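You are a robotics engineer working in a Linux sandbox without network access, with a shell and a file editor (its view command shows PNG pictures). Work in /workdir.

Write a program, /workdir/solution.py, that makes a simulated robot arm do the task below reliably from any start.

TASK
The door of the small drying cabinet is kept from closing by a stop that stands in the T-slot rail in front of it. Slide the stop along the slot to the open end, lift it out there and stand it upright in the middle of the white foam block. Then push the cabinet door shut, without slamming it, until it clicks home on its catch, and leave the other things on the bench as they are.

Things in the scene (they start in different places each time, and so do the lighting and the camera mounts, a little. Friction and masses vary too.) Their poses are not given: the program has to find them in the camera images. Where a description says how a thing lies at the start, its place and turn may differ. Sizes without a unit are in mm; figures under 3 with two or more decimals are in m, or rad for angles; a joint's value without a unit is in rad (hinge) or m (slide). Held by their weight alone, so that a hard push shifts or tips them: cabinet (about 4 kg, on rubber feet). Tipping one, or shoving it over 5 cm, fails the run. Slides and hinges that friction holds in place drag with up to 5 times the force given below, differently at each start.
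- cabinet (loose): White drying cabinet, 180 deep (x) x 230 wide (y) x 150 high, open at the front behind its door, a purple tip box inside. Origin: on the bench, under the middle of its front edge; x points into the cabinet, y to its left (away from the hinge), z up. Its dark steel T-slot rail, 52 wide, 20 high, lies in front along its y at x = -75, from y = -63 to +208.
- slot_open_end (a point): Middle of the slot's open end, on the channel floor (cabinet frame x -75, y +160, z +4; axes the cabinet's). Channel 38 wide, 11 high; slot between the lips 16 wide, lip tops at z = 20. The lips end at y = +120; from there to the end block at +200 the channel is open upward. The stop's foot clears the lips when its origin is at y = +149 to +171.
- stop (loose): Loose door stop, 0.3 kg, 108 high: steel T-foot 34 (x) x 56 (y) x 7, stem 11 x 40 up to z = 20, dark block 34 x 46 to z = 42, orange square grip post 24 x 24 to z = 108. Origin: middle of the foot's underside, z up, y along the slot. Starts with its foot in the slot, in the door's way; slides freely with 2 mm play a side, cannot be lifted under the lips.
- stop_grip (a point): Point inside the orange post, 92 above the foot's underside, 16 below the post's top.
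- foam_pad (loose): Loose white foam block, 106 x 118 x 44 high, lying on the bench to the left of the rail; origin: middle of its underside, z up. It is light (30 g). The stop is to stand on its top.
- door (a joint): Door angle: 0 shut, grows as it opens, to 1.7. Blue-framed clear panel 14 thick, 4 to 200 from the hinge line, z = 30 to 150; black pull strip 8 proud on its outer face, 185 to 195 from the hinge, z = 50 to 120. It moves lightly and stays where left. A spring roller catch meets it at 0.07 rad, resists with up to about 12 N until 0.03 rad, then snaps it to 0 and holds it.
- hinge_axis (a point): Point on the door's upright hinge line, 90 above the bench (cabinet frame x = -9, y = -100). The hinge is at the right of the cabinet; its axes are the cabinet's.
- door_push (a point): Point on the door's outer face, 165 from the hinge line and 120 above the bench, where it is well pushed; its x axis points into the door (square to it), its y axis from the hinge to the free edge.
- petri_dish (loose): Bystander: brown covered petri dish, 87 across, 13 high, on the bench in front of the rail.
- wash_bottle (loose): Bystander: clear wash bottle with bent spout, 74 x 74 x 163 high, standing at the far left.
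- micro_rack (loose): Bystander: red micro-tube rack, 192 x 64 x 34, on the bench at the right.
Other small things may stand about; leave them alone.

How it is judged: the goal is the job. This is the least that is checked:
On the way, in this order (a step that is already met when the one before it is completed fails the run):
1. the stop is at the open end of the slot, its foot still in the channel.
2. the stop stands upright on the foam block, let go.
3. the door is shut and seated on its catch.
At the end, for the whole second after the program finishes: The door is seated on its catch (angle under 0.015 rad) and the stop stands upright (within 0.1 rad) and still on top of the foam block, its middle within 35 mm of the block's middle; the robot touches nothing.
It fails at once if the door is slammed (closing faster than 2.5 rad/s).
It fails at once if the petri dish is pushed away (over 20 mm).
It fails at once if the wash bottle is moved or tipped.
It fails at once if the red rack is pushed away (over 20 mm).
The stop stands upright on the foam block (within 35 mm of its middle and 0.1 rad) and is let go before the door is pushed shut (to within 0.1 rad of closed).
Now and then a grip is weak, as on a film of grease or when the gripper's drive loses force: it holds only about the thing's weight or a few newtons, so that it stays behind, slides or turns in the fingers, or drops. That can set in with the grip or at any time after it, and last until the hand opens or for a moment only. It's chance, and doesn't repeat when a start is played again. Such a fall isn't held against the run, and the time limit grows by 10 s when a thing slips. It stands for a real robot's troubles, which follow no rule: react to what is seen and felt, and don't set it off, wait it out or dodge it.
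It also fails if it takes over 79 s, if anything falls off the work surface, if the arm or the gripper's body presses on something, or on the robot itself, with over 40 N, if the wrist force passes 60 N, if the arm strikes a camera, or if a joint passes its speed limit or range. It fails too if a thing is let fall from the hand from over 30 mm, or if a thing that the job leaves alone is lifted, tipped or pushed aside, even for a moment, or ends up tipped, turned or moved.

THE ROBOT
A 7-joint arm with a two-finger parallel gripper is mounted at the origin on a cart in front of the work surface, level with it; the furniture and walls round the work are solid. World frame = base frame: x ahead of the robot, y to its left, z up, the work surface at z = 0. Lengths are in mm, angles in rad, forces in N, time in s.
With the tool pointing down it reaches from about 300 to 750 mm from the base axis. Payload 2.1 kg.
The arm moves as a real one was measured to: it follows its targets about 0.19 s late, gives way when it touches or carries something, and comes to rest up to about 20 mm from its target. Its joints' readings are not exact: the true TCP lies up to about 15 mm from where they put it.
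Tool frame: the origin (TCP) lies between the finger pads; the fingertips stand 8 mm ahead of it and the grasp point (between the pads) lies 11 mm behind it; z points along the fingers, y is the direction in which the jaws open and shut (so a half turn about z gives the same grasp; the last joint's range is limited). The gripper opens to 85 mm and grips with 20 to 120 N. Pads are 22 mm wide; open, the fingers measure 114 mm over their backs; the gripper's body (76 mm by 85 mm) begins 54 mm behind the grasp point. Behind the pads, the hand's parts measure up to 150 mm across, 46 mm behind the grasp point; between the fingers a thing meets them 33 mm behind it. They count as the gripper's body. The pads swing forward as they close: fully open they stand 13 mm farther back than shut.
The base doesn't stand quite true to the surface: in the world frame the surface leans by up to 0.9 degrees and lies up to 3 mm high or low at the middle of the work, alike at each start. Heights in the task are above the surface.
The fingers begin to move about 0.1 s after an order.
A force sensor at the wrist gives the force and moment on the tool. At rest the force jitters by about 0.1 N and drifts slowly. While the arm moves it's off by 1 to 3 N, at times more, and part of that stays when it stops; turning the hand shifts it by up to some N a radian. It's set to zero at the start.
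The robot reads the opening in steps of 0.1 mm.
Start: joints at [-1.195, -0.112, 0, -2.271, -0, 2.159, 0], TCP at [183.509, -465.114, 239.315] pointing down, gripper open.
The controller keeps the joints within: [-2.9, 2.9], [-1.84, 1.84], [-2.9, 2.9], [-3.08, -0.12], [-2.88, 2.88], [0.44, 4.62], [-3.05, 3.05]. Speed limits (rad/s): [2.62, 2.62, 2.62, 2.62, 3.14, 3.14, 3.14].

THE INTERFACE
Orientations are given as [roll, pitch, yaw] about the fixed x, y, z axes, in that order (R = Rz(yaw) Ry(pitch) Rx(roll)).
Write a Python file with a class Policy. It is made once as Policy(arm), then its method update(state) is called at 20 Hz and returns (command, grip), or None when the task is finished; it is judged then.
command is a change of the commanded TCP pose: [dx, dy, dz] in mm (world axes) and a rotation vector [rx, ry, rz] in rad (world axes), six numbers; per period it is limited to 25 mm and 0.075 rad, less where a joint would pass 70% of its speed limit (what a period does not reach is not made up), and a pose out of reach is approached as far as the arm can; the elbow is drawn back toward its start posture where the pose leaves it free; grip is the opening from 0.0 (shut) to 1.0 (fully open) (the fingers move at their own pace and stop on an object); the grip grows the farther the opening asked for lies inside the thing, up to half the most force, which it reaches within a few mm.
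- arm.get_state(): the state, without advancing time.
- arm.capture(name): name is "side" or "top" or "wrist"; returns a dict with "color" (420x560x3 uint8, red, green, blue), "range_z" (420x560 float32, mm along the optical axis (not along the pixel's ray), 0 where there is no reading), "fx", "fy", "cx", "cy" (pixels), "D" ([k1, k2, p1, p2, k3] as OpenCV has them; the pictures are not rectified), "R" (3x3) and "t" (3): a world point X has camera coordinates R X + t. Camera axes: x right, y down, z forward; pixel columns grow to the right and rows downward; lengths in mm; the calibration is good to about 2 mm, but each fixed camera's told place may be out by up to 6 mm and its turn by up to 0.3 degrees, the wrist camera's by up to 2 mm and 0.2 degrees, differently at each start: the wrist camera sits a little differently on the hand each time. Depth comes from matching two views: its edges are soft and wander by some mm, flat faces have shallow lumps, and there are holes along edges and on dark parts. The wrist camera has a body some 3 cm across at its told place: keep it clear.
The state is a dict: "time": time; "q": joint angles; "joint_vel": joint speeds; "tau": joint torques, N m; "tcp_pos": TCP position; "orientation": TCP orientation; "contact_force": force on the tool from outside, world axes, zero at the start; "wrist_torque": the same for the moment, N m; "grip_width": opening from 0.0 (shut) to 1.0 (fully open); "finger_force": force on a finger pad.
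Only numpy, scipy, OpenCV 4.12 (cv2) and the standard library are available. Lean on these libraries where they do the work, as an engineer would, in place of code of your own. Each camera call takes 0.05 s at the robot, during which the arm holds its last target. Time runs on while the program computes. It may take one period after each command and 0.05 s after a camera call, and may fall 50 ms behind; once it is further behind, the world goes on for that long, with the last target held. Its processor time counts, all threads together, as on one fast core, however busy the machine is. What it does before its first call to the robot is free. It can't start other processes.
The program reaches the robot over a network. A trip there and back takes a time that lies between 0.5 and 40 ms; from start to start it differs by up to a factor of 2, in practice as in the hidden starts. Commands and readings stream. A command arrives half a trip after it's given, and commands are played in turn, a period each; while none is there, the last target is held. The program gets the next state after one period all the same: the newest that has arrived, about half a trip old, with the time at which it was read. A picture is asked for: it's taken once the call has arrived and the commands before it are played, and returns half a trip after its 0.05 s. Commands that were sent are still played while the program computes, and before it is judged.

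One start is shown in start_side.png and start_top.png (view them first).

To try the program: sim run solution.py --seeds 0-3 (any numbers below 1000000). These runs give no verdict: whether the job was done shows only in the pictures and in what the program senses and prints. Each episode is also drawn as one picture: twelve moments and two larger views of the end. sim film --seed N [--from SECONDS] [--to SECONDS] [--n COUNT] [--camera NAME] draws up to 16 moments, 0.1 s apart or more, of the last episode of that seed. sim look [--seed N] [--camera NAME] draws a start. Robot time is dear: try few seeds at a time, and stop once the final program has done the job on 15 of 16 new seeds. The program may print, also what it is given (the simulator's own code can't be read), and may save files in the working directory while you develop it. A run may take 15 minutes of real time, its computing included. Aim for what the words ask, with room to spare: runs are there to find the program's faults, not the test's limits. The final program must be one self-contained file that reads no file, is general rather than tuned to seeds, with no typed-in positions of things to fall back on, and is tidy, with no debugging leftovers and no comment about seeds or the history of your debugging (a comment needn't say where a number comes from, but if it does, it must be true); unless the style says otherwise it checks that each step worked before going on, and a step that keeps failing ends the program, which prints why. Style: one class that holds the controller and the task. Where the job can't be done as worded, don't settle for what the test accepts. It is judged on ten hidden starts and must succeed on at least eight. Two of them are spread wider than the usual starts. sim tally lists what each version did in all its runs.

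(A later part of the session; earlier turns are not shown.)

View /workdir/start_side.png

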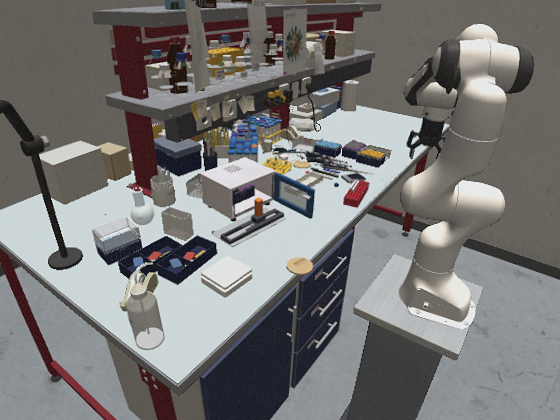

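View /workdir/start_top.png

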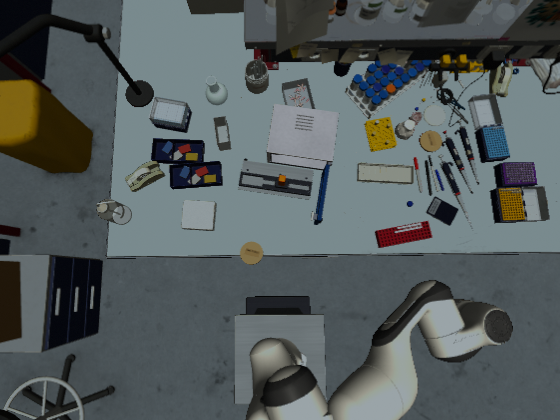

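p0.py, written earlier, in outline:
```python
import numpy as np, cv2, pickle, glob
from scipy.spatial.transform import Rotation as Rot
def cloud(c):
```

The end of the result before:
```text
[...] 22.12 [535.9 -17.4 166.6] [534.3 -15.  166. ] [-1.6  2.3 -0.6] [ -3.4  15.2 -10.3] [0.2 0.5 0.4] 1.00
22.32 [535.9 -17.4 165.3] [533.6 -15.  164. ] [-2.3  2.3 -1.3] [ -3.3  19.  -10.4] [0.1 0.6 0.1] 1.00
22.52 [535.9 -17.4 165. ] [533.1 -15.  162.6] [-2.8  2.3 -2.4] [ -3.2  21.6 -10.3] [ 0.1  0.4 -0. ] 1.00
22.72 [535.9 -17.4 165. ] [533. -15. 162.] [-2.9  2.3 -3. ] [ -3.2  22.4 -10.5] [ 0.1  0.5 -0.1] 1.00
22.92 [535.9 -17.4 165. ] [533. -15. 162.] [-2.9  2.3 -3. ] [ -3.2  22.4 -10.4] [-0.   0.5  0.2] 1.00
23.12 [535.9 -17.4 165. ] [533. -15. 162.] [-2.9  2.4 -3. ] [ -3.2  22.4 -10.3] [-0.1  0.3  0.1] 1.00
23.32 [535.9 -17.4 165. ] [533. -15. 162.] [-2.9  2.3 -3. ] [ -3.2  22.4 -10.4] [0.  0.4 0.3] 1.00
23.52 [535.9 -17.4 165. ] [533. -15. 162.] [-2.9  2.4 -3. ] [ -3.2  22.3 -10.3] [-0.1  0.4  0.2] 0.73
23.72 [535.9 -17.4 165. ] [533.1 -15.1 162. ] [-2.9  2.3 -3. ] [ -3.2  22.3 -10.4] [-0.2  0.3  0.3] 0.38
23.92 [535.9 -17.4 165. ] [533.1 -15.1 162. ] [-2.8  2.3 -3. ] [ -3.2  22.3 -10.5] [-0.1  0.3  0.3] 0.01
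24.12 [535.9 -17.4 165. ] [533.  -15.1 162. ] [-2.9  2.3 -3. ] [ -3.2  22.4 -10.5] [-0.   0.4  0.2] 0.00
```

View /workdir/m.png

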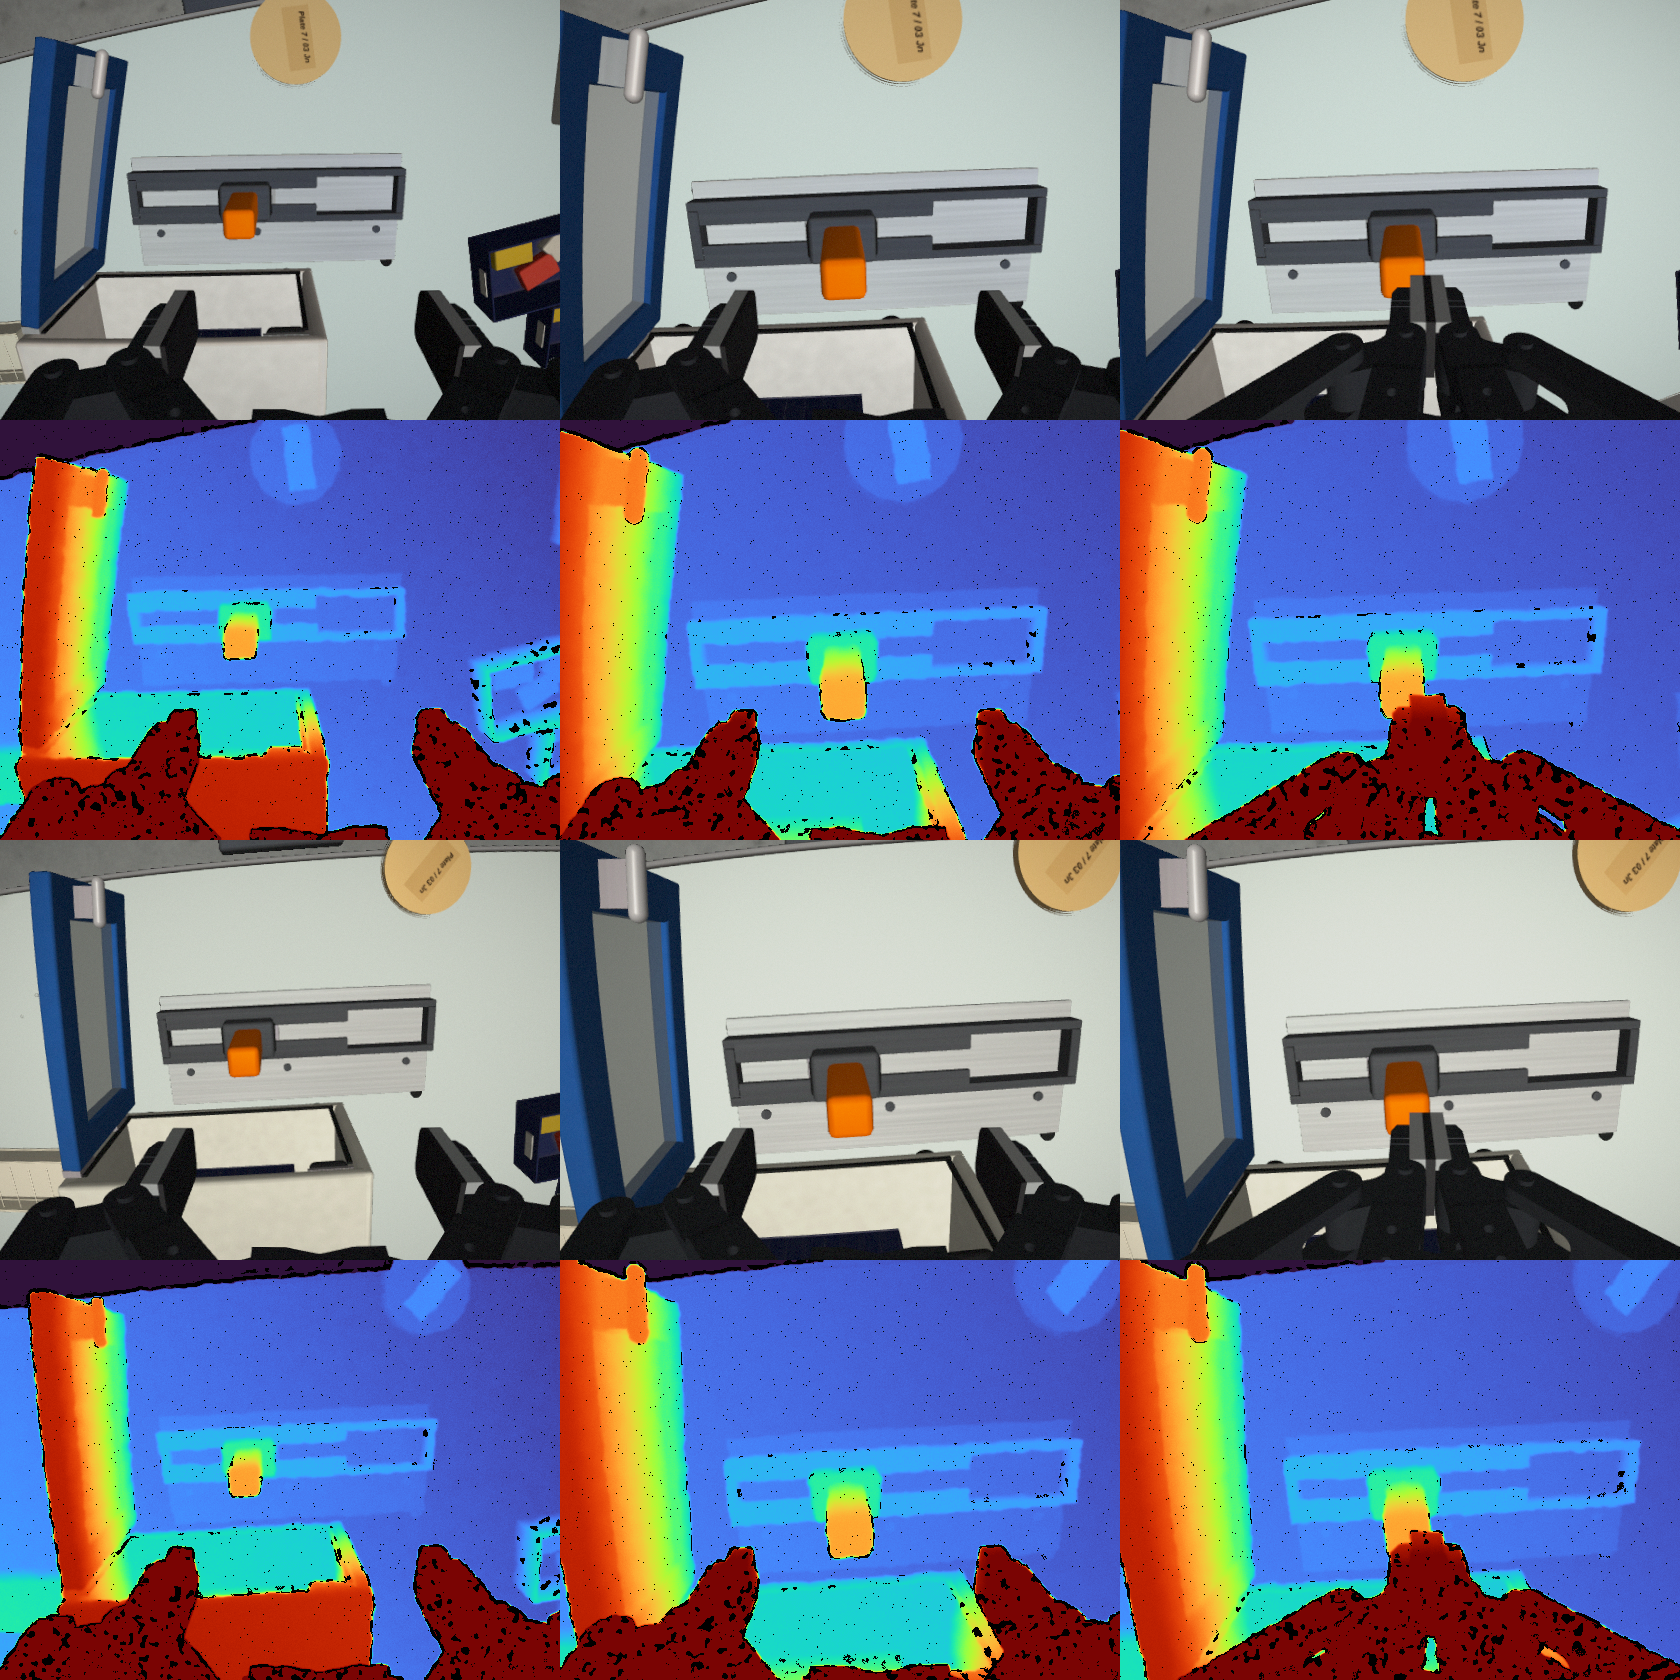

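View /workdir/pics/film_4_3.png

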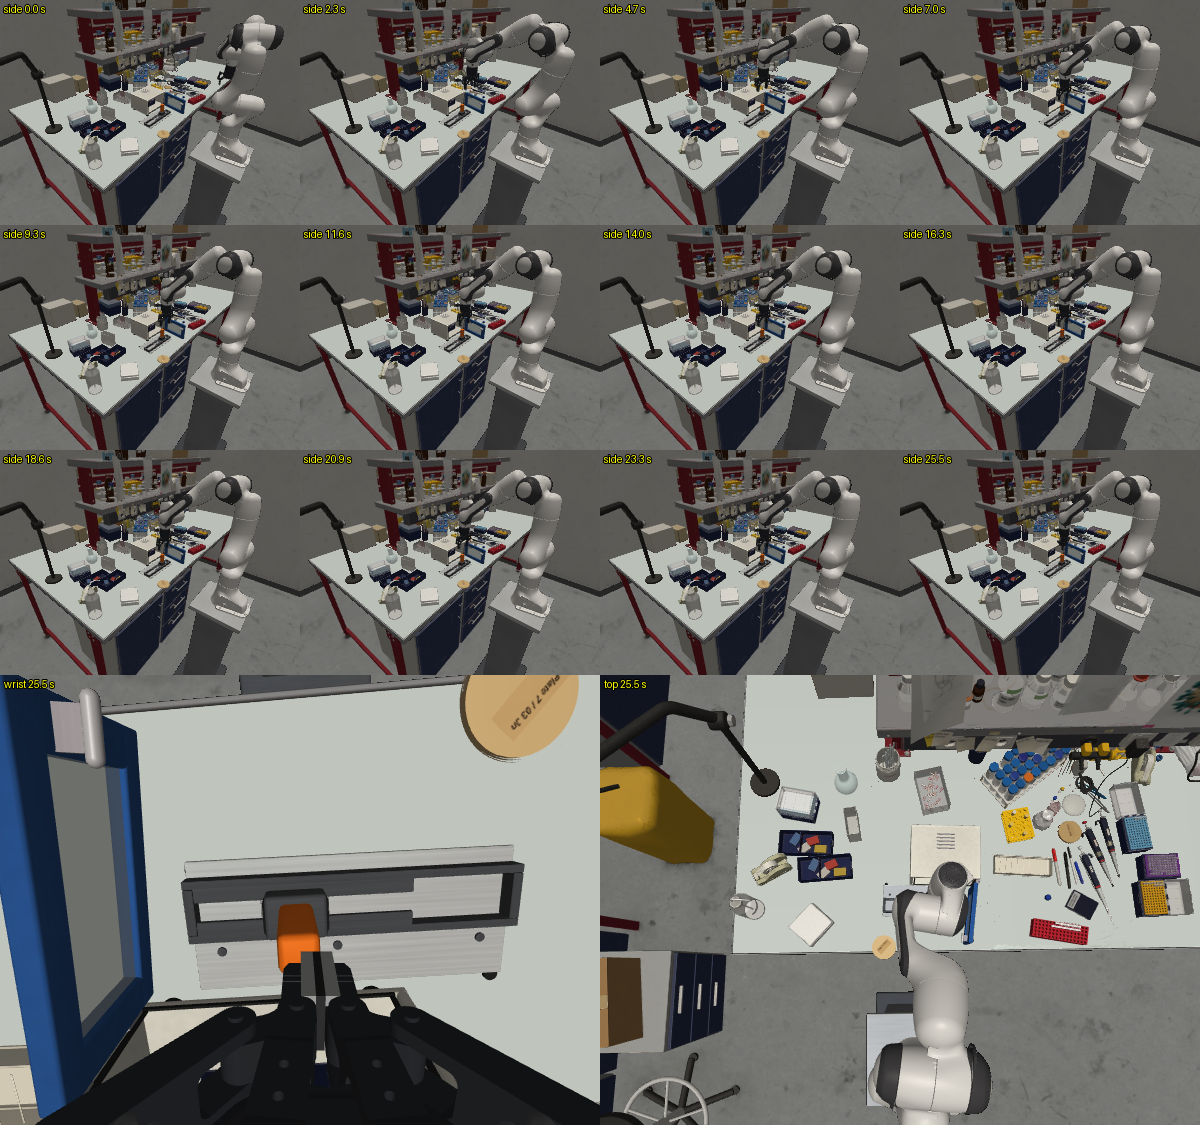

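```bash
cd /workdir; cat > v2.py <<'E'
import pickle,cv2,numpy as np
from p0 import *
np.set_printoptions(precision=3,suppress=True,linewidth=200)
def scat(x,y,col,rng,s=4):
    im=np.full((int(rng[3]*s),int(rng[2]*s),3),255,np.uint8)
    for a,b,c in zip(x,y,col): cv2.circle(im,(int((a-rng[0])*s),int(im.shape[0]-(b-rng[1])*s)),1,tuple(int(k) for k in c[::-1]),-1)
    return im
rows=[]
for i in (988000,36918):
    log,pics=pickle.load(open(f'data/e1_{i}.pkl','rb'));r=[]
    for k in('hi','lo'):
        c=pics[k];o,ray,P=cloud(c)
        Q=P[(abs(P[...,2])<25)][::5]
        A=np.c_[Q[:,:2],np.ones(len(Q))];keep=np.ones(len(Q),bool)
        for tol in (10,5,3,2,1.5,1.5):
            pl=np.linalg.lstsq(A[keep],Q[keep,2],rcond=None)[0];keep=abs(A@pl-Q[:,2])<tol
        H=P[...,2]-P[...,:2]@pl[:2]-pl[2]
        hsv=cv2.cvtColor(c['color'],cv2.COLOR_RGB2HSV)
        m=(hsv[...,0]>5)&(hsv[...,0]<18)&(hsv[...,1]>170)&(H>35)
        t=m&(H>np.percentile(H[m],90)-3)
        ctr=P[t].mean(0);print(pl,pl@[*ctr[:2],1],np.std((A@pl-Q[:,2])[keep]),ctr,np.median(H[t]),cv2.minAreaRect(P[t][:,:2].astype(np.float32)))
        blue=(hsv[...,0]>100)&(hsv[...,0]<118)&(hsv[...,1]>150)&(H>143)
        print('blue',np.percentile(hsv[blue],[5,50,95],axis=0).T,np.median(H[blue]))
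        print('orange',np.percentile(hsv[m],[1,50,99],axis=0).T)
        rl=(abs(H-20)<2)&(np.hypot(P[...,0]-ctr[0],P[...,1]-ctr[1])<60);print('rail',np.percentile(hsv[rl],[5,50,95],axis=0).T,'bench',np.median(hsv[abs(H)<2],axis=0))
        m=(abs(P[...,0]-ctr[0])<45)&(abs(P[...,1]-ctr[1])<16)&(H<120)
        r.append(scat(P[m][:,0]-ctr[0],H[m],c['color'][m],(-45,-5,90,130)))
        m=(abs(P[...,0]-ctr[0])<16)&(abs(P[...,1]-ctr[1])<45)&(H<120)
        r.append(scat(P[m][:,1]-ctr[1],H[m],c['color'][m],(-45,-5,90,130)))
    rows.append(np.hstack(r))
cv2.imwrite('m.png',np.vstack(rows))
E
python3 v2.py
```

View /workdir/m.png

```text
[ 0.024 -0.03  -9.516] 4.367029747343388 0.6988142771321582 [544.412 -23.468 130.568] 112.4308662002718 ((564.8776245117188, -54.97962951660156), (256.2866516113281, 104.53995513916016), 81.2229232788086)
blue [[106. 108. 109.]
 [177. 198. 220.]
 [ 15. 111. 117.]] 150.198830059784
orange [[  9.   14.   15. ]
 [179.  255.  255. ]
 [  5.  198.5 229. ]]
rail [[103.  109.  115.6]
 [ 28.   39.   49. ]
 [ 66.4  74.   78. ]] bench [ 80.  17. 192.]
[  0.024  -0.028 -10.351] 3.327140583095744 0.6501331438615287 [542.548 -24.46  118.38 ] 112.27949252462571 ((542.055908203125, -4.883758544921875), (146.57571411132812, 80.09239959716797), 40.19477462768555)
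blue [[105. 108. 110.]
 [169. 194. 233.]
 [ 15.  65.  80.]] 145.54683085611615
orange [[ 10.    14.    16.  ]
 [191.   255.   255.  ]
 [  9.05 201.   238.  ]]
rail [[103. 109. 116.]
 [ 25.  38.  47.]
 [ 65.  80.  85.]] bench [ 78.  16. 206.]
[ 0.021 -0.035 -8.332] 6.1175683229436135 0.6960056419212672 [524.633 -92.358 124.21 ] 112.24193717062951 ((513.6892700195312, -58.54912567138672), (40.032432556152344, 135.4158477783203), 5.104660987854004)
blue [[105. 107. 109.]
 [174. 192. 213.]
 [ 53. 136. 145.]] 150.10370816113902
orange [[ 11.    14.    16.  ]
 [184.89 255.   255.  ]
 [ 10.   217.5  246.  ]]
rail [[ 15.  98. 143.]
 [  3.   7.  16.]
 [ 69.  78.  82.]] bench [ 48.  13. 203.]
[  0.027  -0.034 -11.864] 5.350608897821129 0.6978308435875943 [522.665 -91.771 117.583] 111.69260434966954 ((517.9822387695312, -89.04206085205078), (135.54666137695312, 34.92961883544922), 89.22628784179688)
blue [[105. 107. 109.]
 [170. 191. 219.]
 [ 52. 122. 148.]] 149.24135001663242
orange [[ 12.    14.    16.  ]
 [196.19 255.   255.  ]
 [103.   219.   247.  ]]
rail [[  0.  90. 140.]
 [  3.   7.  16.]
 [ 64.  80.  85.]] bench [ 48.  13. 216.]
```

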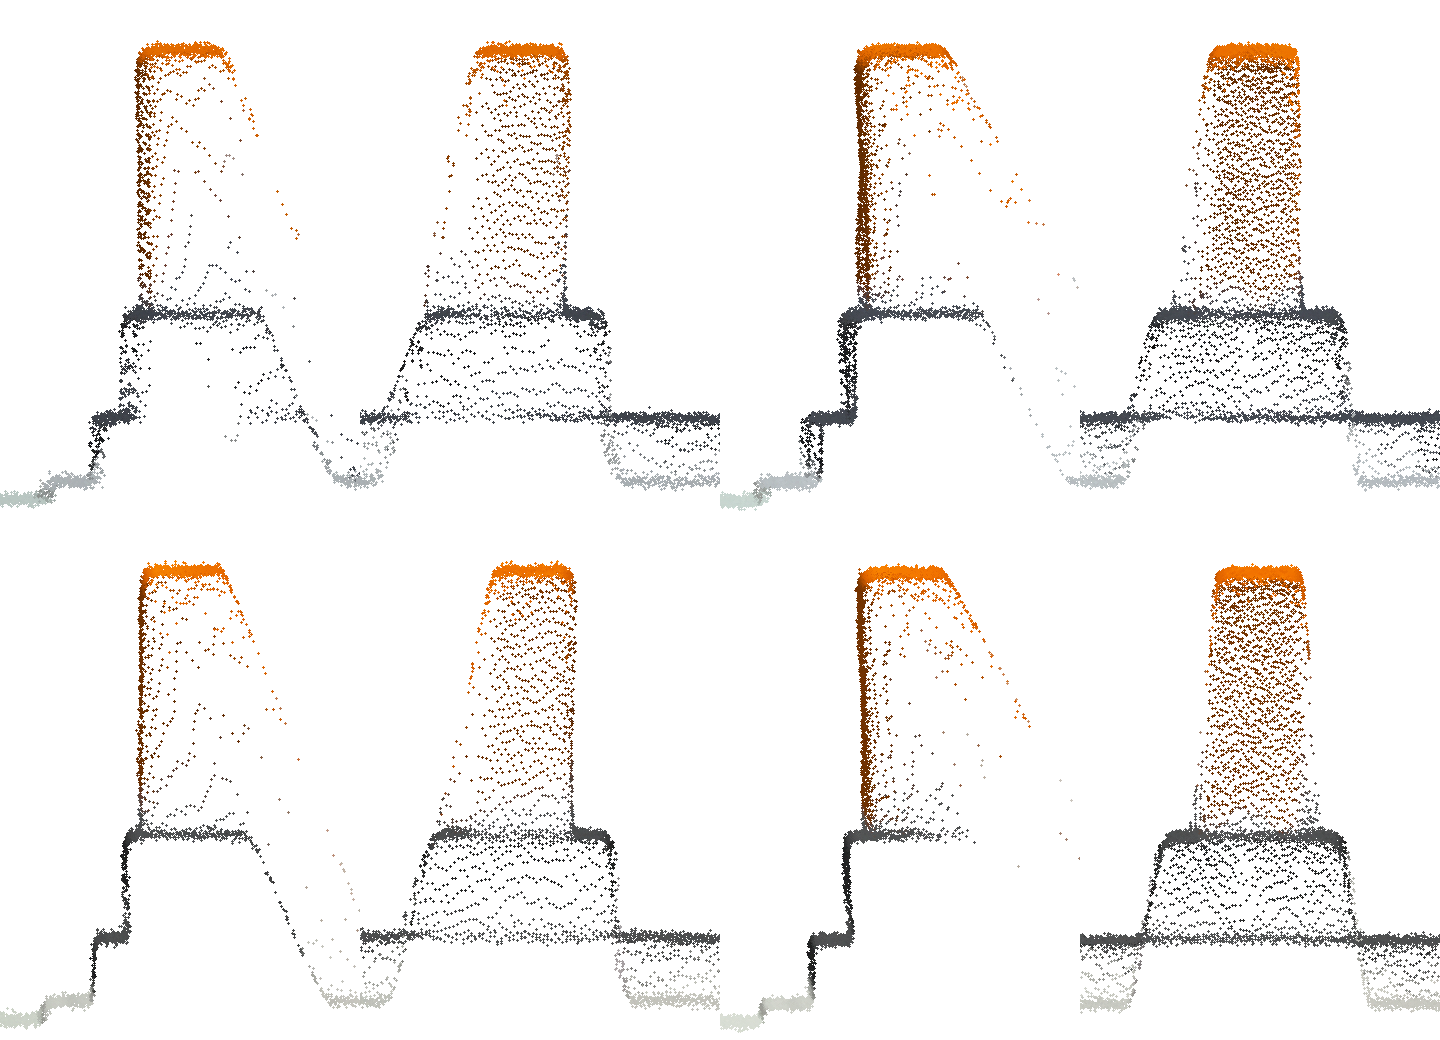

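```bash
cd /workdir; cat > solution.py <<'E'
"""Take the door stop out of its T-slot, stand it on the foam block and shut the cabinet door.

The top camera gives a rough layout.  Whatever the hand touches is measured again with the wrist
camera from close by, which cancels most of the error in the arm's joint readings.
Lengths are in mm, angles in rad, forces in N; poses are 4x4 matrices in the arm's world frame.
"""
from collections import deque

import cv2
import numpy as np
from numpy.linalg import inv, norm
from scipy.optimize import least_squares
from scipy.spatial.transform import Rotation

# The things, as the task describes them.
CABINET_SIZE, CABINET_HEIGHT = (180.0, 230.0), 150.0
FOAM_SIZE, FOAM_HEIGHT = (106.0, 118.0), 44.0
RAIL_X, RAIL_TOP, CHANNEL_FLOOR, OPEN_END_Y = -75.0, 20.0, 4.0, 160.0
POST_WIDTH, POST_BOTTOM, POST_TOP = 24.0, 42.0, 108.0
HINGE = (-9.0, -100.0)
DOOR_HALF_THICKNESS = 7.0
SEATED_ANGLE = 0.015

# The controller.
PERIOD = 0.05
FULL_OPENING = 85.0
TRIM_GAIN = 0.14        # share of the tracking error taken out each period
GIVE_GAIN = 0.14        # mm per period and newton by which a soft move yields
FREE_FORCE = 1.5        # a soft move does not yield to less than this

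# The plan.
TRAVEL_HEIGHT = 235.0   # TCP height that clears the cabinet, the door and the bottle
GRIP_HEIGHT = 76.0      # TCP above the stop's underside
HIGH_GRIP_HEIGHT = 92.0  # the same where the hand has to stay above the door
LYING_GRIP_TILT = 0.95  # between the fingers and the post of a stop that has fallen over
CARRY_CLEARANCE = 18.0
PUSH_RADIUS, PUSH_HEIGHT, PUSH_TILT = 160.0, 122.0, 0.3
FINGER_LEAD = 13.0      # how far the tilted fingertips stand ahead of the TCP
STOP_TRIES, DOOR_TRIES = 5, 3


class Policy:
    """Runs the task as a generator that moves a reference pose, which the controller tracks."""

    def __init__(self, arm):
        self.arm = arm
        self.state = arm.get_state()
        self.ref = self._tcp()
        self.trail = deque([self.ref] * 8, maxlen=8)
        self.opening = FULL_OPENING
        self.force_zero = np.zeros(3)
        self.forces = deque([np.zeros(3)], maxlen=5)
        self.soft = False
        self.rays = {}
        self.random = np.random.default_rng(0)
        self.camera_mount = self.cabinet = self.foam = self.door_angle = None
        self.stop_place = None  # where the stop was last seen or held
        self.held = None        # pose of the stop in the tool frame while it is gripped
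        self.steps = self._task()

    def update(self, state):
        missed = round((state["time"] - self.state["time"]) / PERIOD) - 1
        self.trail.extend([self.ref] * missed)
        self.state = state
        self.forces.append(np.array(state["contact_force"]))
        try:
            next(self.steps)
        except StopIteration:
            return None
        except RuntimeError as why:
            print(f"Giving up: {why}")
            return None
        return self._command(), self.opening / FULL_OPENING

    # ---------------------------------------------------------------- the task

    def _task(self):
        self._survey()
        yield from self._repeat(self._move_stop, STOP_TRIES, "the stop could not be stood on the foam")
        yield from self._repeat(self._shut_door, DOOR_TRIES, "the door could not be shut")
        print("Done: the stop stands on the foam and the door is on its catch.")

    def _repeat(self, step, tries, failure):
        for attempt in range(tries):
            try:
                yield from step(attempt)
                return
            except RuntimeError as why:
                print(f"{self.state['time']:.1f} s: {why}")
                yield from self._withdraw()
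        raise RuntimeError(f"{failure} in {tries} tries")

    def _survey(self):
        """Find the rough layout with the top camera while the arm is still out of the way."""
        self.camera_mount = inv(self._tcp()) @ self._camera_pose(self.arm.capture("wrist"))
        view = self._look("top")
        self.cabinet = self._find_box(view, CABINET_SIZE, CABINET_HEIGHT, "cabinet") \
            @ self._pose(x=-CABINET_SIZE[0] / 2)
        self.foam = self._find_box(view, FOAM_SIZE, FOAM_HEIGHT, "foam block")
        self.stop_place = (self.cabinet @ self._pose(RAIL_X, 0.0))[:3, 3]
        self.stop_place = self._post_points(view, self.stop_place).mean(axis=0)

    def _move_stop(self, attempt):
        """Bring the stop from wherever it is now to the middle of the foam."""
        yield from self._hover(self.foam[:3, 3])
        self.foam = self._find_box(self._look("wrist"), FOAM_SIZE, FOAM_HEIGHT, "foam block")
        yield from self._hover(self.stop_place)
        view = self._look("wrist")
        stop = self._find_stop(view)
        if self._stands_on_foam(stop):
            return
        in_rail = self._is_in_rail(stop, margin=25.0)
        if in_rail:
            self._find_rail(view)
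            self._find_door(view)
            in_rail = self._is_in_rail(stop, margin=7.0)
        yield from self._grasp(stop, in_rail)
        if in_rail:
            yield from self._slide_to_open_end()
        yield from self._lift()
        yield from self._stand_on_foam()
        view = self._look("wrist")
        self.foam = self._find_box(view, FOAM_SIZE, FOAM_HEIGHT, "foam block")
        if not self._stands_on_foam(self._find_stop(view)):
            raise RuntimeError("the stop does not stand in the middle of the foam")

    def _grasp(self, stop, in_rail):
        lying = stop[2, 2] < 0.7
        height = HIGH_GRIP_HEIGHT if in_rail and self._door_is_near(stop) else GRIP_HEIGHT
        grip = self._pose(z=height, pitch=-LYING_GRIP_TILT if lying else 0.0) @ self._pose(roll=np.pi)
        self.opening = 56.0
        yield from self._move(stop @ grip @ self._pose(z=-62.0), 200.0)
        yield from self._settle(3.0)
        stop = self._find_stop(self._look("wrist"))
        self._tare()
        yield from self._move(stop @ grip, 70.0, limit=10.0)
        yield from self._settle(1.2)
        self._tare()
        self.soft = True
        self.opening = 0.0
        yield from self._wait(0.7)
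        self.held = inv(grip)
        self._feel_grip()
        self._see_grip(self._look("wrist"))

    def _slide_to_open_end(self):
        """Slide along the slot, foot just off the floor, until the camera shows it clear of the lips."""
        for _ in range(4):
            view = self._look("wrist")
            self._find_rail(view)
            if self._see_grip(view) > 6.0:
                raise RuntimeError("the stop slipped in the fingers while sliding")
            in_cabinet = inv(self.cabinet) @ view["tool"] @ self.held
            to_go = OPEN_END_Y - in_cabinet[1, 3]
            if abs(to_go) < 4.0:
                return
            y = in_cabinet[1, 3] + (to_go if to_go < 70.0 else to_go - 45.0)
            goal = self.cabinet @ self._pose(RAIL_X, y, CHANNEL_FLOOR + 1.5) @ inv(self.held)
            yield from self._move(goal, 60.0, limit=18.0)
            yield from self._settle(2.0)
        raise RuntimeError("the stop did not reach the open end of the slot")

    def _lift(self):
        """Raise the stop clear of what it stood in, and see that it came along."""
        yield from self._move(self._pose(*(28.0 * self.cabinet[:3, 2])) @ self.ref, 40.0, limit=15.0)
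        yield from self._wait(0.25)
        if self._see_grip(self._look("wrist")) > 5.0:
            raise RuntimeError("the stop stayed behind when lifted")
        self.soft = False

    def _stand_on_foam(self):
        """Carry the stop low, lower it until the foam takes its weight, and let go."""
        lying = (self.ref @ self.held)[2, 2] < 0.7
        heading = np.arctan2(self.foam[1, 3], self.foam[0, 3]) if lying else self._yaw(self.ref)
        top = self.foam @ self._pose(z=FOAM_HEIGHT, yaw=heading - self._yaw(self.foam))
        above = top @ self._pose(z=CARRY_CLEARANCE)
        if lying:
            yield from self._move(self._pose(z=TRAVEL_HEIGHT - self.ref[2, 3]) @ self.ref, 150.0)
            yield from self._move(top @ self._pose(z=90.0) @ inv(self.held), 150.0)
        else:
            rise = above[2, 3] - (self.ref @ self.held)[2, 3]
            yield from self._move(self._pose(z=max(rise, 0.0)) @ self.ref, 80.0, limit=15.0)
        yield from self._move(above @ inv(self.held), 160.0, limit=15.0)
        yield from self._settle(3.0)
        self._see_grip(self._look("wrist"))
        yield from self._move(top @ self._pose(z=8.0) @ inv(self.held), 50.0, limit=15.0)
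        yield from self._set_down(20.0)
        yield from self._withdraw()

    def _set_down(self, reach):
        """Lower the held stop until something carries it."""
        self._tare()
        for _ in range(int(reach / 0.9)):
            if self._force()[2] > 3.5:
                return
            self.ref = self._pose(z=-0.9) @ self.ref
            yield
            self._feel_grip()
        raise RuntimeError("nothing was felt under the stop")

    def _withdraw(self):
        """Let go of the stop, if it is held, and rise to travel height."""
        if self.held is not None:
            self.held = None
            self.ref = self._tcp()
            self.trail.extend([self.ref] * 8)
            self.opening = 60.0
            yield from self._wait(0.5)
            yield from self._move(self.ref @ self._pose(z=-50.0), 100.0, limit=np.inf)
        self.soft = False
        self.opening = FULL_OPENING
        rise = max(TRAVEL_HEIGHT - self.ref[2, 3], 0.0)
        yield from self._move(self._pose(z=rise) @ self.ref, 200.0, limit=np.inf)
        yield from self._wait(0.3)

    def _shut_door(self, attempt):
        """Swing the door to with the closed fingertips and ease it over its catch."""
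        yield from self._inspect_door()
        self.opening = 0.0
        angle = self.door_angle + 0.16
        start = self._push_pose(angle)
        yield from self._move(self._pose(z=TRAVEL_HEIGHT - 30.0 - start[2, 3]) @ start, 250.0)
        self._tare()
        yield from self._move(start, 120.0, limit=12.0)
        self._tare()
        rate = 0.0
        while angle > 0.17:
            rate = min(rate + 0.04, 0.5, 0.12 + 1.5 * (angle - 0.17))
            angle -= rate * PERIOD
            self.ref = self._push_pose(angle)
            yield
            if norm(self._force()) > 16.0:
                raise RuntimeError("something blocks the door")
        self._tare()
        self.soft = True
        push = 0.0
        while push < 17.0 + 3.0 * attempt and angle > -0.15:
            angle -= 0.1 * PERIOD
            self.ref = self._push_pose(angle)
            yield
            push = -self._force() @ self.cabinet[:3, 0]
        yield from self._move(self._push_pose(0.2), 80.0, limit=np.inf)
        yield from self._withdraw()
        yield from self._inspect_door()
        if abs(self.door_angle) > SEATED_ANGLE:
            raise RuntimeError(f"the door is still open by {self.door_angle:.3f} rad")

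    def _inspect_door(self):
        yield from self._hover((self.cabinet @ self._pose(RAIL_X + 10.0, 10.0))[:3, 3])
        view = self._look("wrist")
        self._find_rail(view)
        self._find_door(view)

    def _door_pose(self, angle):
        return self.cabinet @ self._pose(*HINGE, yaw=angle)

    def _push_pose(self, angle):
        """Tool pose with the fingertips on the outer face of the door when it stands at this angle."""
        touch = self._pose(-DOOR_HALF_THICKNESS - FINGER_LEAD, PUSH_RADIUS, PUSH_HEIGHT, pitch=-PUSH_TILT)
        return self._door_pose(angle) @ touch @ self._pose(roll=np.pi)

    def _door_is_near(self, stop):
        return (inv(self._door_pose(self.door_angle)) @ stop)[0, 3] < 92.0

    def _is_in_rail(self, stop, margin):
        x, y, z = (inv(self.cabinet) @ stop)[:3, 3]
        return stop[2, 2] > 0.95 and abs(x - RAIL_X) < margin and -63.0 < y < 200.0 and z < RAIL_TOP - 3.0

    def _stands_on_foam(self, stop):
        on_foam = inv(self.foam) @ stop
        return on_foam[2, 2] > np.cos(0.09) and norm(on_foam[:2, 3]) < 20.0 \
            and abs(on_foam[2, 3] - FOAM_HEIGHT) < 6.0

    def _feel_grip(self):
        """Raise if the fingers no longer have the post between them."""
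        self.stop_place = (self._tcp() @ self.held)[:3, 3]
        if self.state["grip_width"] * FULL_OPENING < POST_WIDTH - 7.0:
            raise RuntimeError("the stop is not between the fingers")

    def _see_grip(self, view):
        """Measure the stop's pose in the hand; return how far its foot has shifted since last seen."""
        expected = view["tool"] @ self.held
        held = inv(view["tool"]) @ self._fit_post(self._post_points(view, expected[:3, 3]), expected)
        shift = norm(held[:3, 3] - self.held[:3, 3])
        self.held = held
        return shift

    # ---------------------------------------------------------------- motion

    def _command(self):
        """Step of the reference, plus integral trim against sag and stiction, plus give if soft."""
        step = self._difference(self.ref, self.trail[-1])
        due = list(self.trail)[:6]      # the references that the lagging arm should be at by now
        tcp = self._tcp()
        error = np.mean([self._difference(pose, tcp) for pose in due], axis=0)
        speed = norm(self._difference(self.ref, due[0]) * [1, 1, 1, 150, 150, 150]) / (8 * PERIOD)
        trim = TRIM_GAIN * error / (1.0 + (speed / 120.0) ** 2)
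        if self.soft:
            force = self._force()
            trim[:3] += GIVE_GAIN * force * max(0.0, 1.0 - FREE_FORCE / max(norm(force), 1e-6))
        self.trail.append(self.ref)
        return step + trim

    def _move(self, goal, speed, limit=25.0):
        """Move the reference smoothly to goal; raise if the tool meets more than the force limit."""
        start = self.ref
        way = self._difference(goal, start)
        duration = max(norm(way[:3]) / speed + 0.25, norm(way[3:]) / 0.8)
        for u in np.linspace(0.0, 1.0, int(duration / PERIOD) + 2)[1:]:
            part = way * u * u * (3.0 - 2.0 * u)
            self.ref = np.eye(4)
            self.ref[:3, :3] = Rotation.from_rotvec(part[3:]).as_matrix() @ start[:3, :3]
            self.ref[:3, 3] = start[:3, 3] + part[:3]
            yield
            if self.held is not None:
                self._feel_grip()
            if norm(self._force()) > limit:
                raise RuntimeError(f"the hand met a force of {norm(self._force()):.0f} N")

    def _hover(self, point):
        """Stand still at travel height above point, looking down."""
        goal = self._pose(point[0], point[1], TRAVEL_HEIGHT, roll=np.pi, yaw=self._yaw(self.cabinet))
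        yield from self._move(goal, 330.0)
        yield from self._wait(0.45)

    def _settle(self, tolerance):
        """Give the arm up to 1.5 s to come to rest on the reference."""
        yield from self._wait(0.3)
        for _ in range(24):
            error = self._difference(self.ref, self._tcp())
            if norm(error[:3]) < tolerance and norm(error[3:]) < 0.012 * tolerance:
                return
            yield

    def _wait(self, duration):
        for _ in range(round(duration / PERIOD)):
            yield

    def _tare(self):
        self.force_zero = np.mean(self.forces, axis=0)

    def _force(self):
        return np.mean(list(self.forces)[-2:], axis=0) - self.force_zero

    def _tcp(self):
        return self._pose(*self.state["tcp_pos"], *self.state["orientation"])

    # ---------------------------------------------------------------- perception

    def _look(self, camera):
        """Take a picture; return its colours and world points, and the bench's frame in it."""
        shot = self.arm.capture(camera)
        depth = shot["range_z"]
        if camera not in self.rays:
            matrix = np.array([[shot["fx"], 0, shot["cx"]], [0, shot["fy"], shot["cy"]], [0, 0, 1]])
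            pixels = np.indices(depth.shape, np.float32)[::-1].reshape(2, -1).T.copy()
            flat = cv2.undistortPoints(pixels[:, None], matrix, np.asarray(shot["D"]))
            self.rays[camera] = cv2.convertPointsToHomogeneous(flat).reshape(*depth.shape, 3)
        pose = self._camera_pose(shot)
        points = cv2.transform(self.rays[camera] * np.where(depth > 0, depth, np.nan)[..., None], pose[:3])
        return {"points": points, "hsv": cv2.cvtColor(shot["color"], cv2.COLOR_RGB2HSV),
                "bench": self._fit_bench(points, 1.5 if camera == "wrist" else 4.0),
                "tool": pose @ inv(self.camera_mount)}

    def _fit_bench(self, points, tolerance):
        """Frame on the bench top with z along its normal: the plane that most low points lie on."""
        low = points[::7, ::7].reshape(-1, 3).astype(float)
        low = low[(np.abs(low[:, 2]) < 35.0) & (norm(low[:, :2], axis=1) < 950.0)]
        if len(low) < 100:
            raise RuntimeError("the bench is not in view")
        rows = np.c_[low[:, :2], np.ones(len(low))]
        picks = self.random.integers(len(low), size=(60, 3))
        planes = (np.linalg.pinv(rows[picks]) @ low[picks, 2:])[..., 0]
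        plane = planes[(np.abs(planes @ rows.T - low[:, 2]) < tolerance).sum(axis=1).argmax()]
        for _ in range(3):
            near = np.abs(rows @ plane - low[:, 2]) < tolerance
            plane = np.linalg.lstsq(rows[near], low[near, 2], rcond=None)[0]
        return self._pose(z=plane[2], roll=np.arctan(plane[1]), pitch=-np.arctan(plane[0]))

    def _find_box(self, view, size, height, name):
        """Pose (under its middle, x away from the robot) of the white box with this top face."""
        cell = 4.0
        points = self._into(view["bench"], view["points"])
        white = view["hsv"][..., 1] < 90
        within_reach = np.hypot(points[..., 0], points[..., 1]) < 995.0
        top = points[white & within_reach & (np.abs(points[..., 2] - height) < 9.0)][:, :2]
        cells = tuple(((top + 1000.0) / cell).astype(int).T)
        grid = np.zeros((500, 500), np.uint8)
        grid[cells] = 1
        grid = cv2.morphologyEx(grid, cv2.MORPH_CLOSE, np.ones((3, 3)))
        grid = cv2.morphologyEx(grid, cv2.MORPH_OPEN, np.ones((5, 5)))
        labels = cv2.connectedComponents(grid)[1][cells]
        found = []
        for label in np.unique(labels[labels > 0]):
            middle, sides, turn = cv2.minAreaRect(top[labels == label])
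            turn = np.radians(turn if sides[0] < sides[1] else turn - 90.0)
            found.append((norm(np.sort(sides) - size), *middle, (turn + np.pi / 2) % np.pi - np.pi / 2))
        if not found or min(found)[0] > 30.0:
            raise RuntimeError(f"the {name} was not found")
        _, x, y, yaw = min(found)
        return view["bench"] @ self._pose(x, y, yaw=yaw)

    def _find_rail(self, view):
        """Refine the cabinet's pose by fitting the outline of the rail's top face."""
        on_bench = inv(view["bench"]) @ self.cabinet @ self._pose(RAIL_X, 70.0)
        guess = view["bench"] @ self._pose(*on_bench[:2, 3], yaw=self._yaw(on_bench))
        points = self._into(guess, view["points"][::2, ::2])
        near = (np.abs(points[..., 0]) < 52.0) & (np.abs(points[..., 1]) < 165.0)
        grey = view["hsv"][::2, ::2, 1] < 110
        top = points[near & grey & (np.abs(points[..., 2] - RAIL_TOP) < 2.0)]
        floor = points[near & (points[..., 2] < CHANNEL_FLOOR + 2.0)][::3]
        if len(top) < 200:
            raise RuntimeError("the rail was not found")

        def outline(shift, seen, solid):
            xy = self._into(self._pose(*shift[:2], yaw=shift[2] / 100.0), seen)[:, :2] + (0.0, 70.0)
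            outer = self._box_distance(xy, (-26, -63), (26, 208))
            if solid:
                return outer
            return np.max([outer, -self._box_distance(xy, (-8, -55), (8, 130)),
                           -self._box_distance(xy, (-19, 120), (19, 200))], axis=0)

        rough = least_squares(lambda s: np.maximum(outline(s, top[::3], True), 0.0), np.zeros(3),
                              loss="soft_l1", max_nfev=15)
        fine = least_squares(lambda s: np.r_[np.maximum(outline(s, top, False) + 0.5, 0.0),
                                             np.minimum(outline(s, floor, False) - 0.5, 0.0)],
                             rough.x, loss="soft_l1", max_nfev=15, xtol=1e-3, ftol=1e-3)
        if np.mean(outline(fine.x, top, False) < 1.5) < 0.75:
            raise RuntimeError("the rail does not match its drawing")
        self.cabinet = guess @ self._pose(*fine.x[:2], yaw=fine.x[2] / 100.0) @ self._pose(-RAIL_X, -70.0)

    def _find_door(self, view):
        """Measure the door's angle from the direction of its blue top edge."""
        points = self._into(self._door_pose(0.0), view["points"])
        blue = cv2.inRange(view["hsv"], (98, 130, 25), (120, 255, 255)) > 0
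        radius = np.hypot(points[..., 0], points[..., 1])
        edge = points[blue & (np.abs(points[..., 2] - CABINET_HEIGHT) < 3.0) & (radius < 205.0)][:, :2]
        if len(edge) < 200:
            raise RuntimeError("the door was not found")
        _, sides, turn = cv2.minAreaRect(edge)
        if max(sides) < 100.0 or min(sides) > 22.0:
            raise RuntimeError("the door's top edge is not clearly seen")
        turn = np.radians(turn if sides[0] < sides[1] else turn - 90.0)
        self.door_angle = (turn + 0.6) % np.pi - 0.6

    def _post_points(self, view, near):
        """World points of the largest orange patch around the given place."""
        orange = cv2.inRange(view["hsv"], (7, 185, 45), (18, 255, 255))
        orange[~(norm(view["points"][..., :2] - near[:2].astype(np.float32), axis=2) < 220.0)] = 0
        orange = cv2.morphologyEx(orange, cv2.MORPH_CLOSE, np.ones((3, 3)))
        count, labels, stats, _ = cv2.connectedComponentsWithStats(orange)
        if count < 2 or stats[1:, cv2.CC_STAT_AREA].max() < 15:
            raise RuntimeError("the stop's orange post was not found")
        patch = (labels == 1 + stats[1:, cv2.CC_STAT_AREA].argmax()).astype(np.uint8)
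        points = view["points"][cv2.erode(patch, np.ones((3, 3))) > 0]
        return points[np.isfinite(points[:, 0])].astype(float)

    def _find_stop(self, view):
        """Pose of the free stop: x away from the robot if it stands, x downward if it lies."""
        post = self._post_points(view, self.stop_place)
        seen = self._into(view["bench"], post)
        summit = np.percentile(seen[:, 2], 97)
        upper = seen[seen[:, 2] > summit - 14.0]
        middle, sides, turn = cv2.minAreaRect(upper[:, :2].astype(np.float32))
        if max(sides) < 42.0:
            ahead = self._yaw(self.cabinet)
            yaw = ahead + (np.radians(turn) - ahead + np.pi / 4) % (np.pi / 2) - np.pi / 4
            guess = self._pose(*middle, summit - POST_TOP - 1.0, yaw=yaw)
        else:
            yaw = np.radians(turn if sides[0] > sides[1] else turn - 90.0)
            ends = [self._pose(*middle, summit - POST_WIDTH / 2, pitch=np.pi / 2, yaw=yaw + flip)
                    @ self._pose(z=-(POST_BOTTOM + POST_TOP) / 2) for flip in (0.0, np.pi)]
            dark = view["points"][view["hsv"][..., 2] < 130]
            guess = max(ends, key=lambda end: np.sum(self._box_distance(
                self._into(view["bench"] @ end, dark), (-32, -25, 15), (-8, 25, POST_BOTTOM)) < 0.0))
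        stop = self._fit_post(post, view["bench"] @ guess)
        self.stop_place = post.mean(axis=0)
        return stop

    def _fit_post(self, points, guess):
        """Pose of the stop, near guess, that puts the orange points on the faces of its post."""
        middle = guess @ self._pose(z=(POST_BOTTOM + POST_TOP) / 2)
        half = np.array([POST_WIDTH, POST_WIDTH, POST_TOP - POST_BOTTOM]) / 2
        points = self._into(middle, points[::len(points) // 700 + 1])

        def moved(shift):
            return self._pose(*shift[:3], *shift[3:] / 30.0)

        fit = least_squares(lambda s: np.r_[self._box_distance(self._into(moved(s), points), -half, half),
                                            0.15 * s],
                            np.zeros(6), loss="soft_l1", f_scale=0.7, max_nfev=25, ftol=1e-3)
        if np.median(np.abs(fit.fun)) > 2.0:
            raise RuntimeError("the orange patch is not shaped like the stop's post")
        return middle @ moved(fit.x) @ self._pose(z=-(POST_BOTTOM + POST_TOP) / 2)

    # ---------------------------------------------------------------- geometry

    @staticmethod
    def _pose(x=0.0, y=0.0, z=0.0, roll=0.0, pitch=0.0, yaw=0.0):
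        pose = np.eye(4)
        pose[:3, :3] = Rotation.from_euler("xyz", [roll, pitch, yaw]).as_matrix()
        pose[:3, 3] = x, y, z
        return pose

    @staticmethod
    def _camera_pose(shot):
        return inv(np.vstack([np.c_[shot["R"], shot["t"]], [0.0, 0.0, 0.0, 1.0]]))

    @staticmethod
    def _difference(pose, origin):
        """Translation and rotation vector, in world axes, from origin to pose."""
        turn = Rotation.from_matrix(pose[:3, :3] @ origin[:3, :3].T).as_rotvec()
        return np.r_[pose[:3, 3] - origin[:3, 3], turn]

    @staticmethod
    def _yaw(pose):
        return np.arctan2(pose[1, 0], pose[0, 0])

    @staticmethod
    def _into(frame, points):
        """The points in the coordinates of frame."""
        return (points - frame[:3, 3].astype(points.dtype)) @ frame[:3, :3].astype(points.dtype)

    @staticmethod
    def _box_distance(points, low, high):
        """Signed distance of the points from the surface of a box, negative inside."""
        beyond = np.maximum(np.subtract(low, points), np.subtract(points, high))
        return norm(np.maximum(beyond, 0.0), axis=1) + np.minimum(beyond.max(axis=1), 0.0)
E
cat > harness.py <<'E'

import pickle, time as _t, sys
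np.set_printoptions(precision=1, suppress=True, linewidth=200)
Base = Policy
class Spy:
    def __init__(s, arm, owner): s.a=arm; s.o=owner
    def get_state(s): return s.a.get_state()
    def capture(s, n):
        c=s.a.capture(n); s.o.pics.append((s.o.state['time'],n,c)); return c
def desc(T): return '%s rpy(mrad) %s'%(T[:3,3], np.round(1000*Rotation.from_matrix(T[:3,:3]).as_euler('xyz')).astype(int))
class Policy(Base):
    def __init__(s, arm):
        s.pics=[]; s.log=[]; s.last=None; s.notes=[]
        super().__init__(Spy(arm,s))
    def note(s,*a): s.notes.append('%5.2f '%s.state['time']+' '.join(str(x) for x in a))
    def where(s):
        g=s.steps; n=[]
        while g is not None and hasattr(g,'gi_code'): n.append(g.gi_code.co_name); g=g.gi_yieldfrom
        return '/'.join(x.strip('_') for x in n[2:])
    def inject(s,r): return r
    def update(s, st):
        try: r=super().update(st)
        except Exception:
            import traceback; traceback.print_exc(file=sys.stdout); r=None
        if r is not None: r=s.inject(r)
        w=s.where()
        s.log.append(dict(st,ref=s.ref,w=w,f=s._force(),cab=s.cabinet,cmd=r))
        if r is None:
            k=int(abs(s.pics[1][2]['t'][0])*1e6)%1000000
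            pickle.dump((s.log,s.pics,s.notes),open('/workdir/data/r_%d.pkl'%k,'wb')); print('id',k)
            if VERBOSE: print('\n'.join(s.notes))
        return r
    def _find_rail(s,v):
        t=_t.process_time(); super()._find_rail(v); s.note('rail',desc(s.cabinet),'%.0fms'%(1e3*(_t.process_time()-t)))
    def _find_door(s,v):
        super()._find_door(v); s.note('door %.4f'%s.door_angle)
    def _find_box(s,v,*a):
        r=super()._find_box(v,*a); s.note(a[-1],desc(r)); return r
    def _find_stop(s,v):
        r=super()._find_stop(v); s.note('stop in cab',desc(inv(s.cabinet)@r),'| foam',desc(inv(s.foam)@r)); return r
    def _see_grip(s,v):
        r=super()._see_grip(v); s.note('held',desc(s._pose(roll=np.pi)@s.held),'shift %.1f'%r,'cab',(inv(s.cabinet)@v['tool']@s.held)[:3,3],'w %.1f ff %.0f'%(85*s.state['grip_width'],s.state['finger_force'])); return r
VERBOSE=True
E
cat > show.py <<'E'
import pickle,sys,numpy as np,cv2
from scipy.spatial.transform import Rotation as R
np.set_printoptions(precision=1,suppress=True,linewidth=200,formatter={'float':lambda x:'%6.1f'%x})
log,pics,notes=pickle.load(open(f'data/r_{sys.argv[1]}.pkl','rb'))
if sys.argv[2]=='p':
    a,b=(float(sys.argv[3]),float(sys.argv[4])) if len(sys.argv)>3 else (0,999)
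    ims=[]
    for t,n,c in pics[1:]:
        if a<=t<=b:
            im=np.ascontiguousarray(c['color'][...,::-1]);cv2.putText(im,'%.1f'%t,(5,25),0,.8,(0,0,255),2);ims.append(cv2.resize(im,(420,315),interpolation=cv2.INTER_AREA))
    while len(ims)%4: ims.append(ims[0]*0)
    cv2.imwrite('m.png',np.vstack([np.hstack(ims[i:i+4]) for i in range(0,len(ims),4)]))
elif sys.argv[2]=='n': print('\n'.join(notes))
else:
    a,b,k=float(sys.argv[2]),float(sys.argv[3]),int(sys.argv[4])
    for l in [l for l in log if a<=l['time']<=b][::k]:
        C=l['cab'];Rc=C[:3,:3];e=(R.from_euler('xyz',l['orientation'])*R.from_matrix(l['ref'][:3,:3]).inv()).as_rotvec()
        print('%5.2f'%l['time'],(l['tcp_pos']-C[:3,3])@Rc,(l['tcp_pos']-l['ref'][:3,3])@Rc,np.round(e*1e3).astype(int),'F',l['f']@Rc,'%.1f %.0f'%(l['grip_width']*85,l['finger_force']),l['w'].split('/',1)[-1])
E
cat solution.py harness.py > dev.py; sim run dev.py --seeds 2
```

```text
seed 2: ran (25.78 s)
  peaks (forces smoothed over 0.04 s; joint_speed as a share of its limit): {'wrist_N': 1.61, 'joint_speed': 0.36}
  printed:
    5.5 s: the rail does not match its drawing
    10.1 s: the rail does not match its drawing
    14.7 s: the rail does not match its drawing
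    19.2 s: the rail does not match its drawing
    23.8 s: the rail does not match its drawing
    Giving up: the stop could not be stood on the foam in 5 tries
    id 988000
     0.00 cabinet [694.5 -96.5   0.2] rpy(mrad) [  -7   -6 -160]
     0.00 foam block [473.2 364.2  -4.7] rpy(mrad) [  -6    7 1418]
     3.55 foam block [488.2 361.3   0.1] rpy(mrad) [ -37    7 1444]
     5.53 stop in cab [-66.8  41.9   9.5] rpy(mrad) [-19  -1  -4] | foam [-381.  -107.1    1.5] rpy(mrad) [  -20    30 -1609]
     8.12 foam block [487.8 360.6   0.1] rpy(mrad) [ -38   10 1448]
    10.09 stop in cab [-66.4  39.5   9.2] rpy(mrad) [-35  -6 -15] | foam [-383.  -106.3    0.3] rpy(mrad) [  -35    26 -1623]
    12.68 foam block [488.3 360.    0.2] rpy(mrad) [ -38   10 1440]
    14.66 stop in cab [-65.1  41.    9.2] rpy(mrad) [-26 -23  14] | foam [-380.1 -110.3    0.2] rpy(mrad) [  -25     9 -1586]
    17.23 foam block [488.4 360.2   0.2] rpy(mrad) [ -38   10 1440]
    19.22 stop in cab [-65.8  37.6   9.2] rpy(mrad) [-20 -15  38] | foam [-383.8 -109.2    0.1] rpy(mrad) [  -18    16 -1562]
    21.80 foam block [488.2 359.9   0.2] rpy(mrad) [ -38   10 1438]
    23.78 stop in cab [-65.6  39.7   9.2] rpy(mrad) [ -3 -16  73] | foam [-381.1 -110.3    0.1] rpy(mrad) [    1    15 -1525]
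seed 2 drawn, picture: /workdir/pics/film_5_2.png
1 run
```

```bash
cd /workdir; cat > off.py <<'E'
import pickle,numpy as np,cv2,time
from solution import *
np.set_printoptions(precision=2,suppress=True,linewidth=200)
class Arm:
    def __init__(s,k): s.log,s.pics,s.notes=pickle.load(open(f'data/r_{k}.pkl','rb')); s.i=0
    def get_state(s): return s.log[0]
    def capture(s,n): s.i+=1; return s.pics[s.i-1][2]
def load(k):
    a=Arm(k);p=Policy(a);p._survey();return a,p
def desc(T): return '%s %s'%(T[:3,3], np.round(1000*Rotation.from_matrix(T[:3,:3]).as_euler('xyz')).astype(int))
E
cat > t.py <<'E'
from off import *
a,p=load(988000);a.i=3
t=time.time();v=p._look('wrist');print(time.time()-t)
on=inv(v['bench'])@p.cabinet@p._pose(RAIL_X,70.);g=v['bench']@p._pose(*on[:2,3],yaw=p._yaw(on))
P=p._into(g,v['points']);near=(abs(P[...,0])<52)&(abs(P[...,1])<165)
im=np.full((420,1360,3),255,np.uint8)
for m,c in((near&(abs(P[...,2]-20)<2),(0,0,255)),(near&(P[...,2]<6),(0,160,0))):
    for q in P[m]: cv2.circle(im,(int(q[1]*4+680),int(q[0]*4+210)),1,c,-1)
cv2.rectangle(im,(680-133*4,210-104),(680+138*4,210+104),0)
cv2.imwrite('m.png',im)
E
python3 t.py
```

View /workdir/m.png

```text
0.026153087615966797
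```

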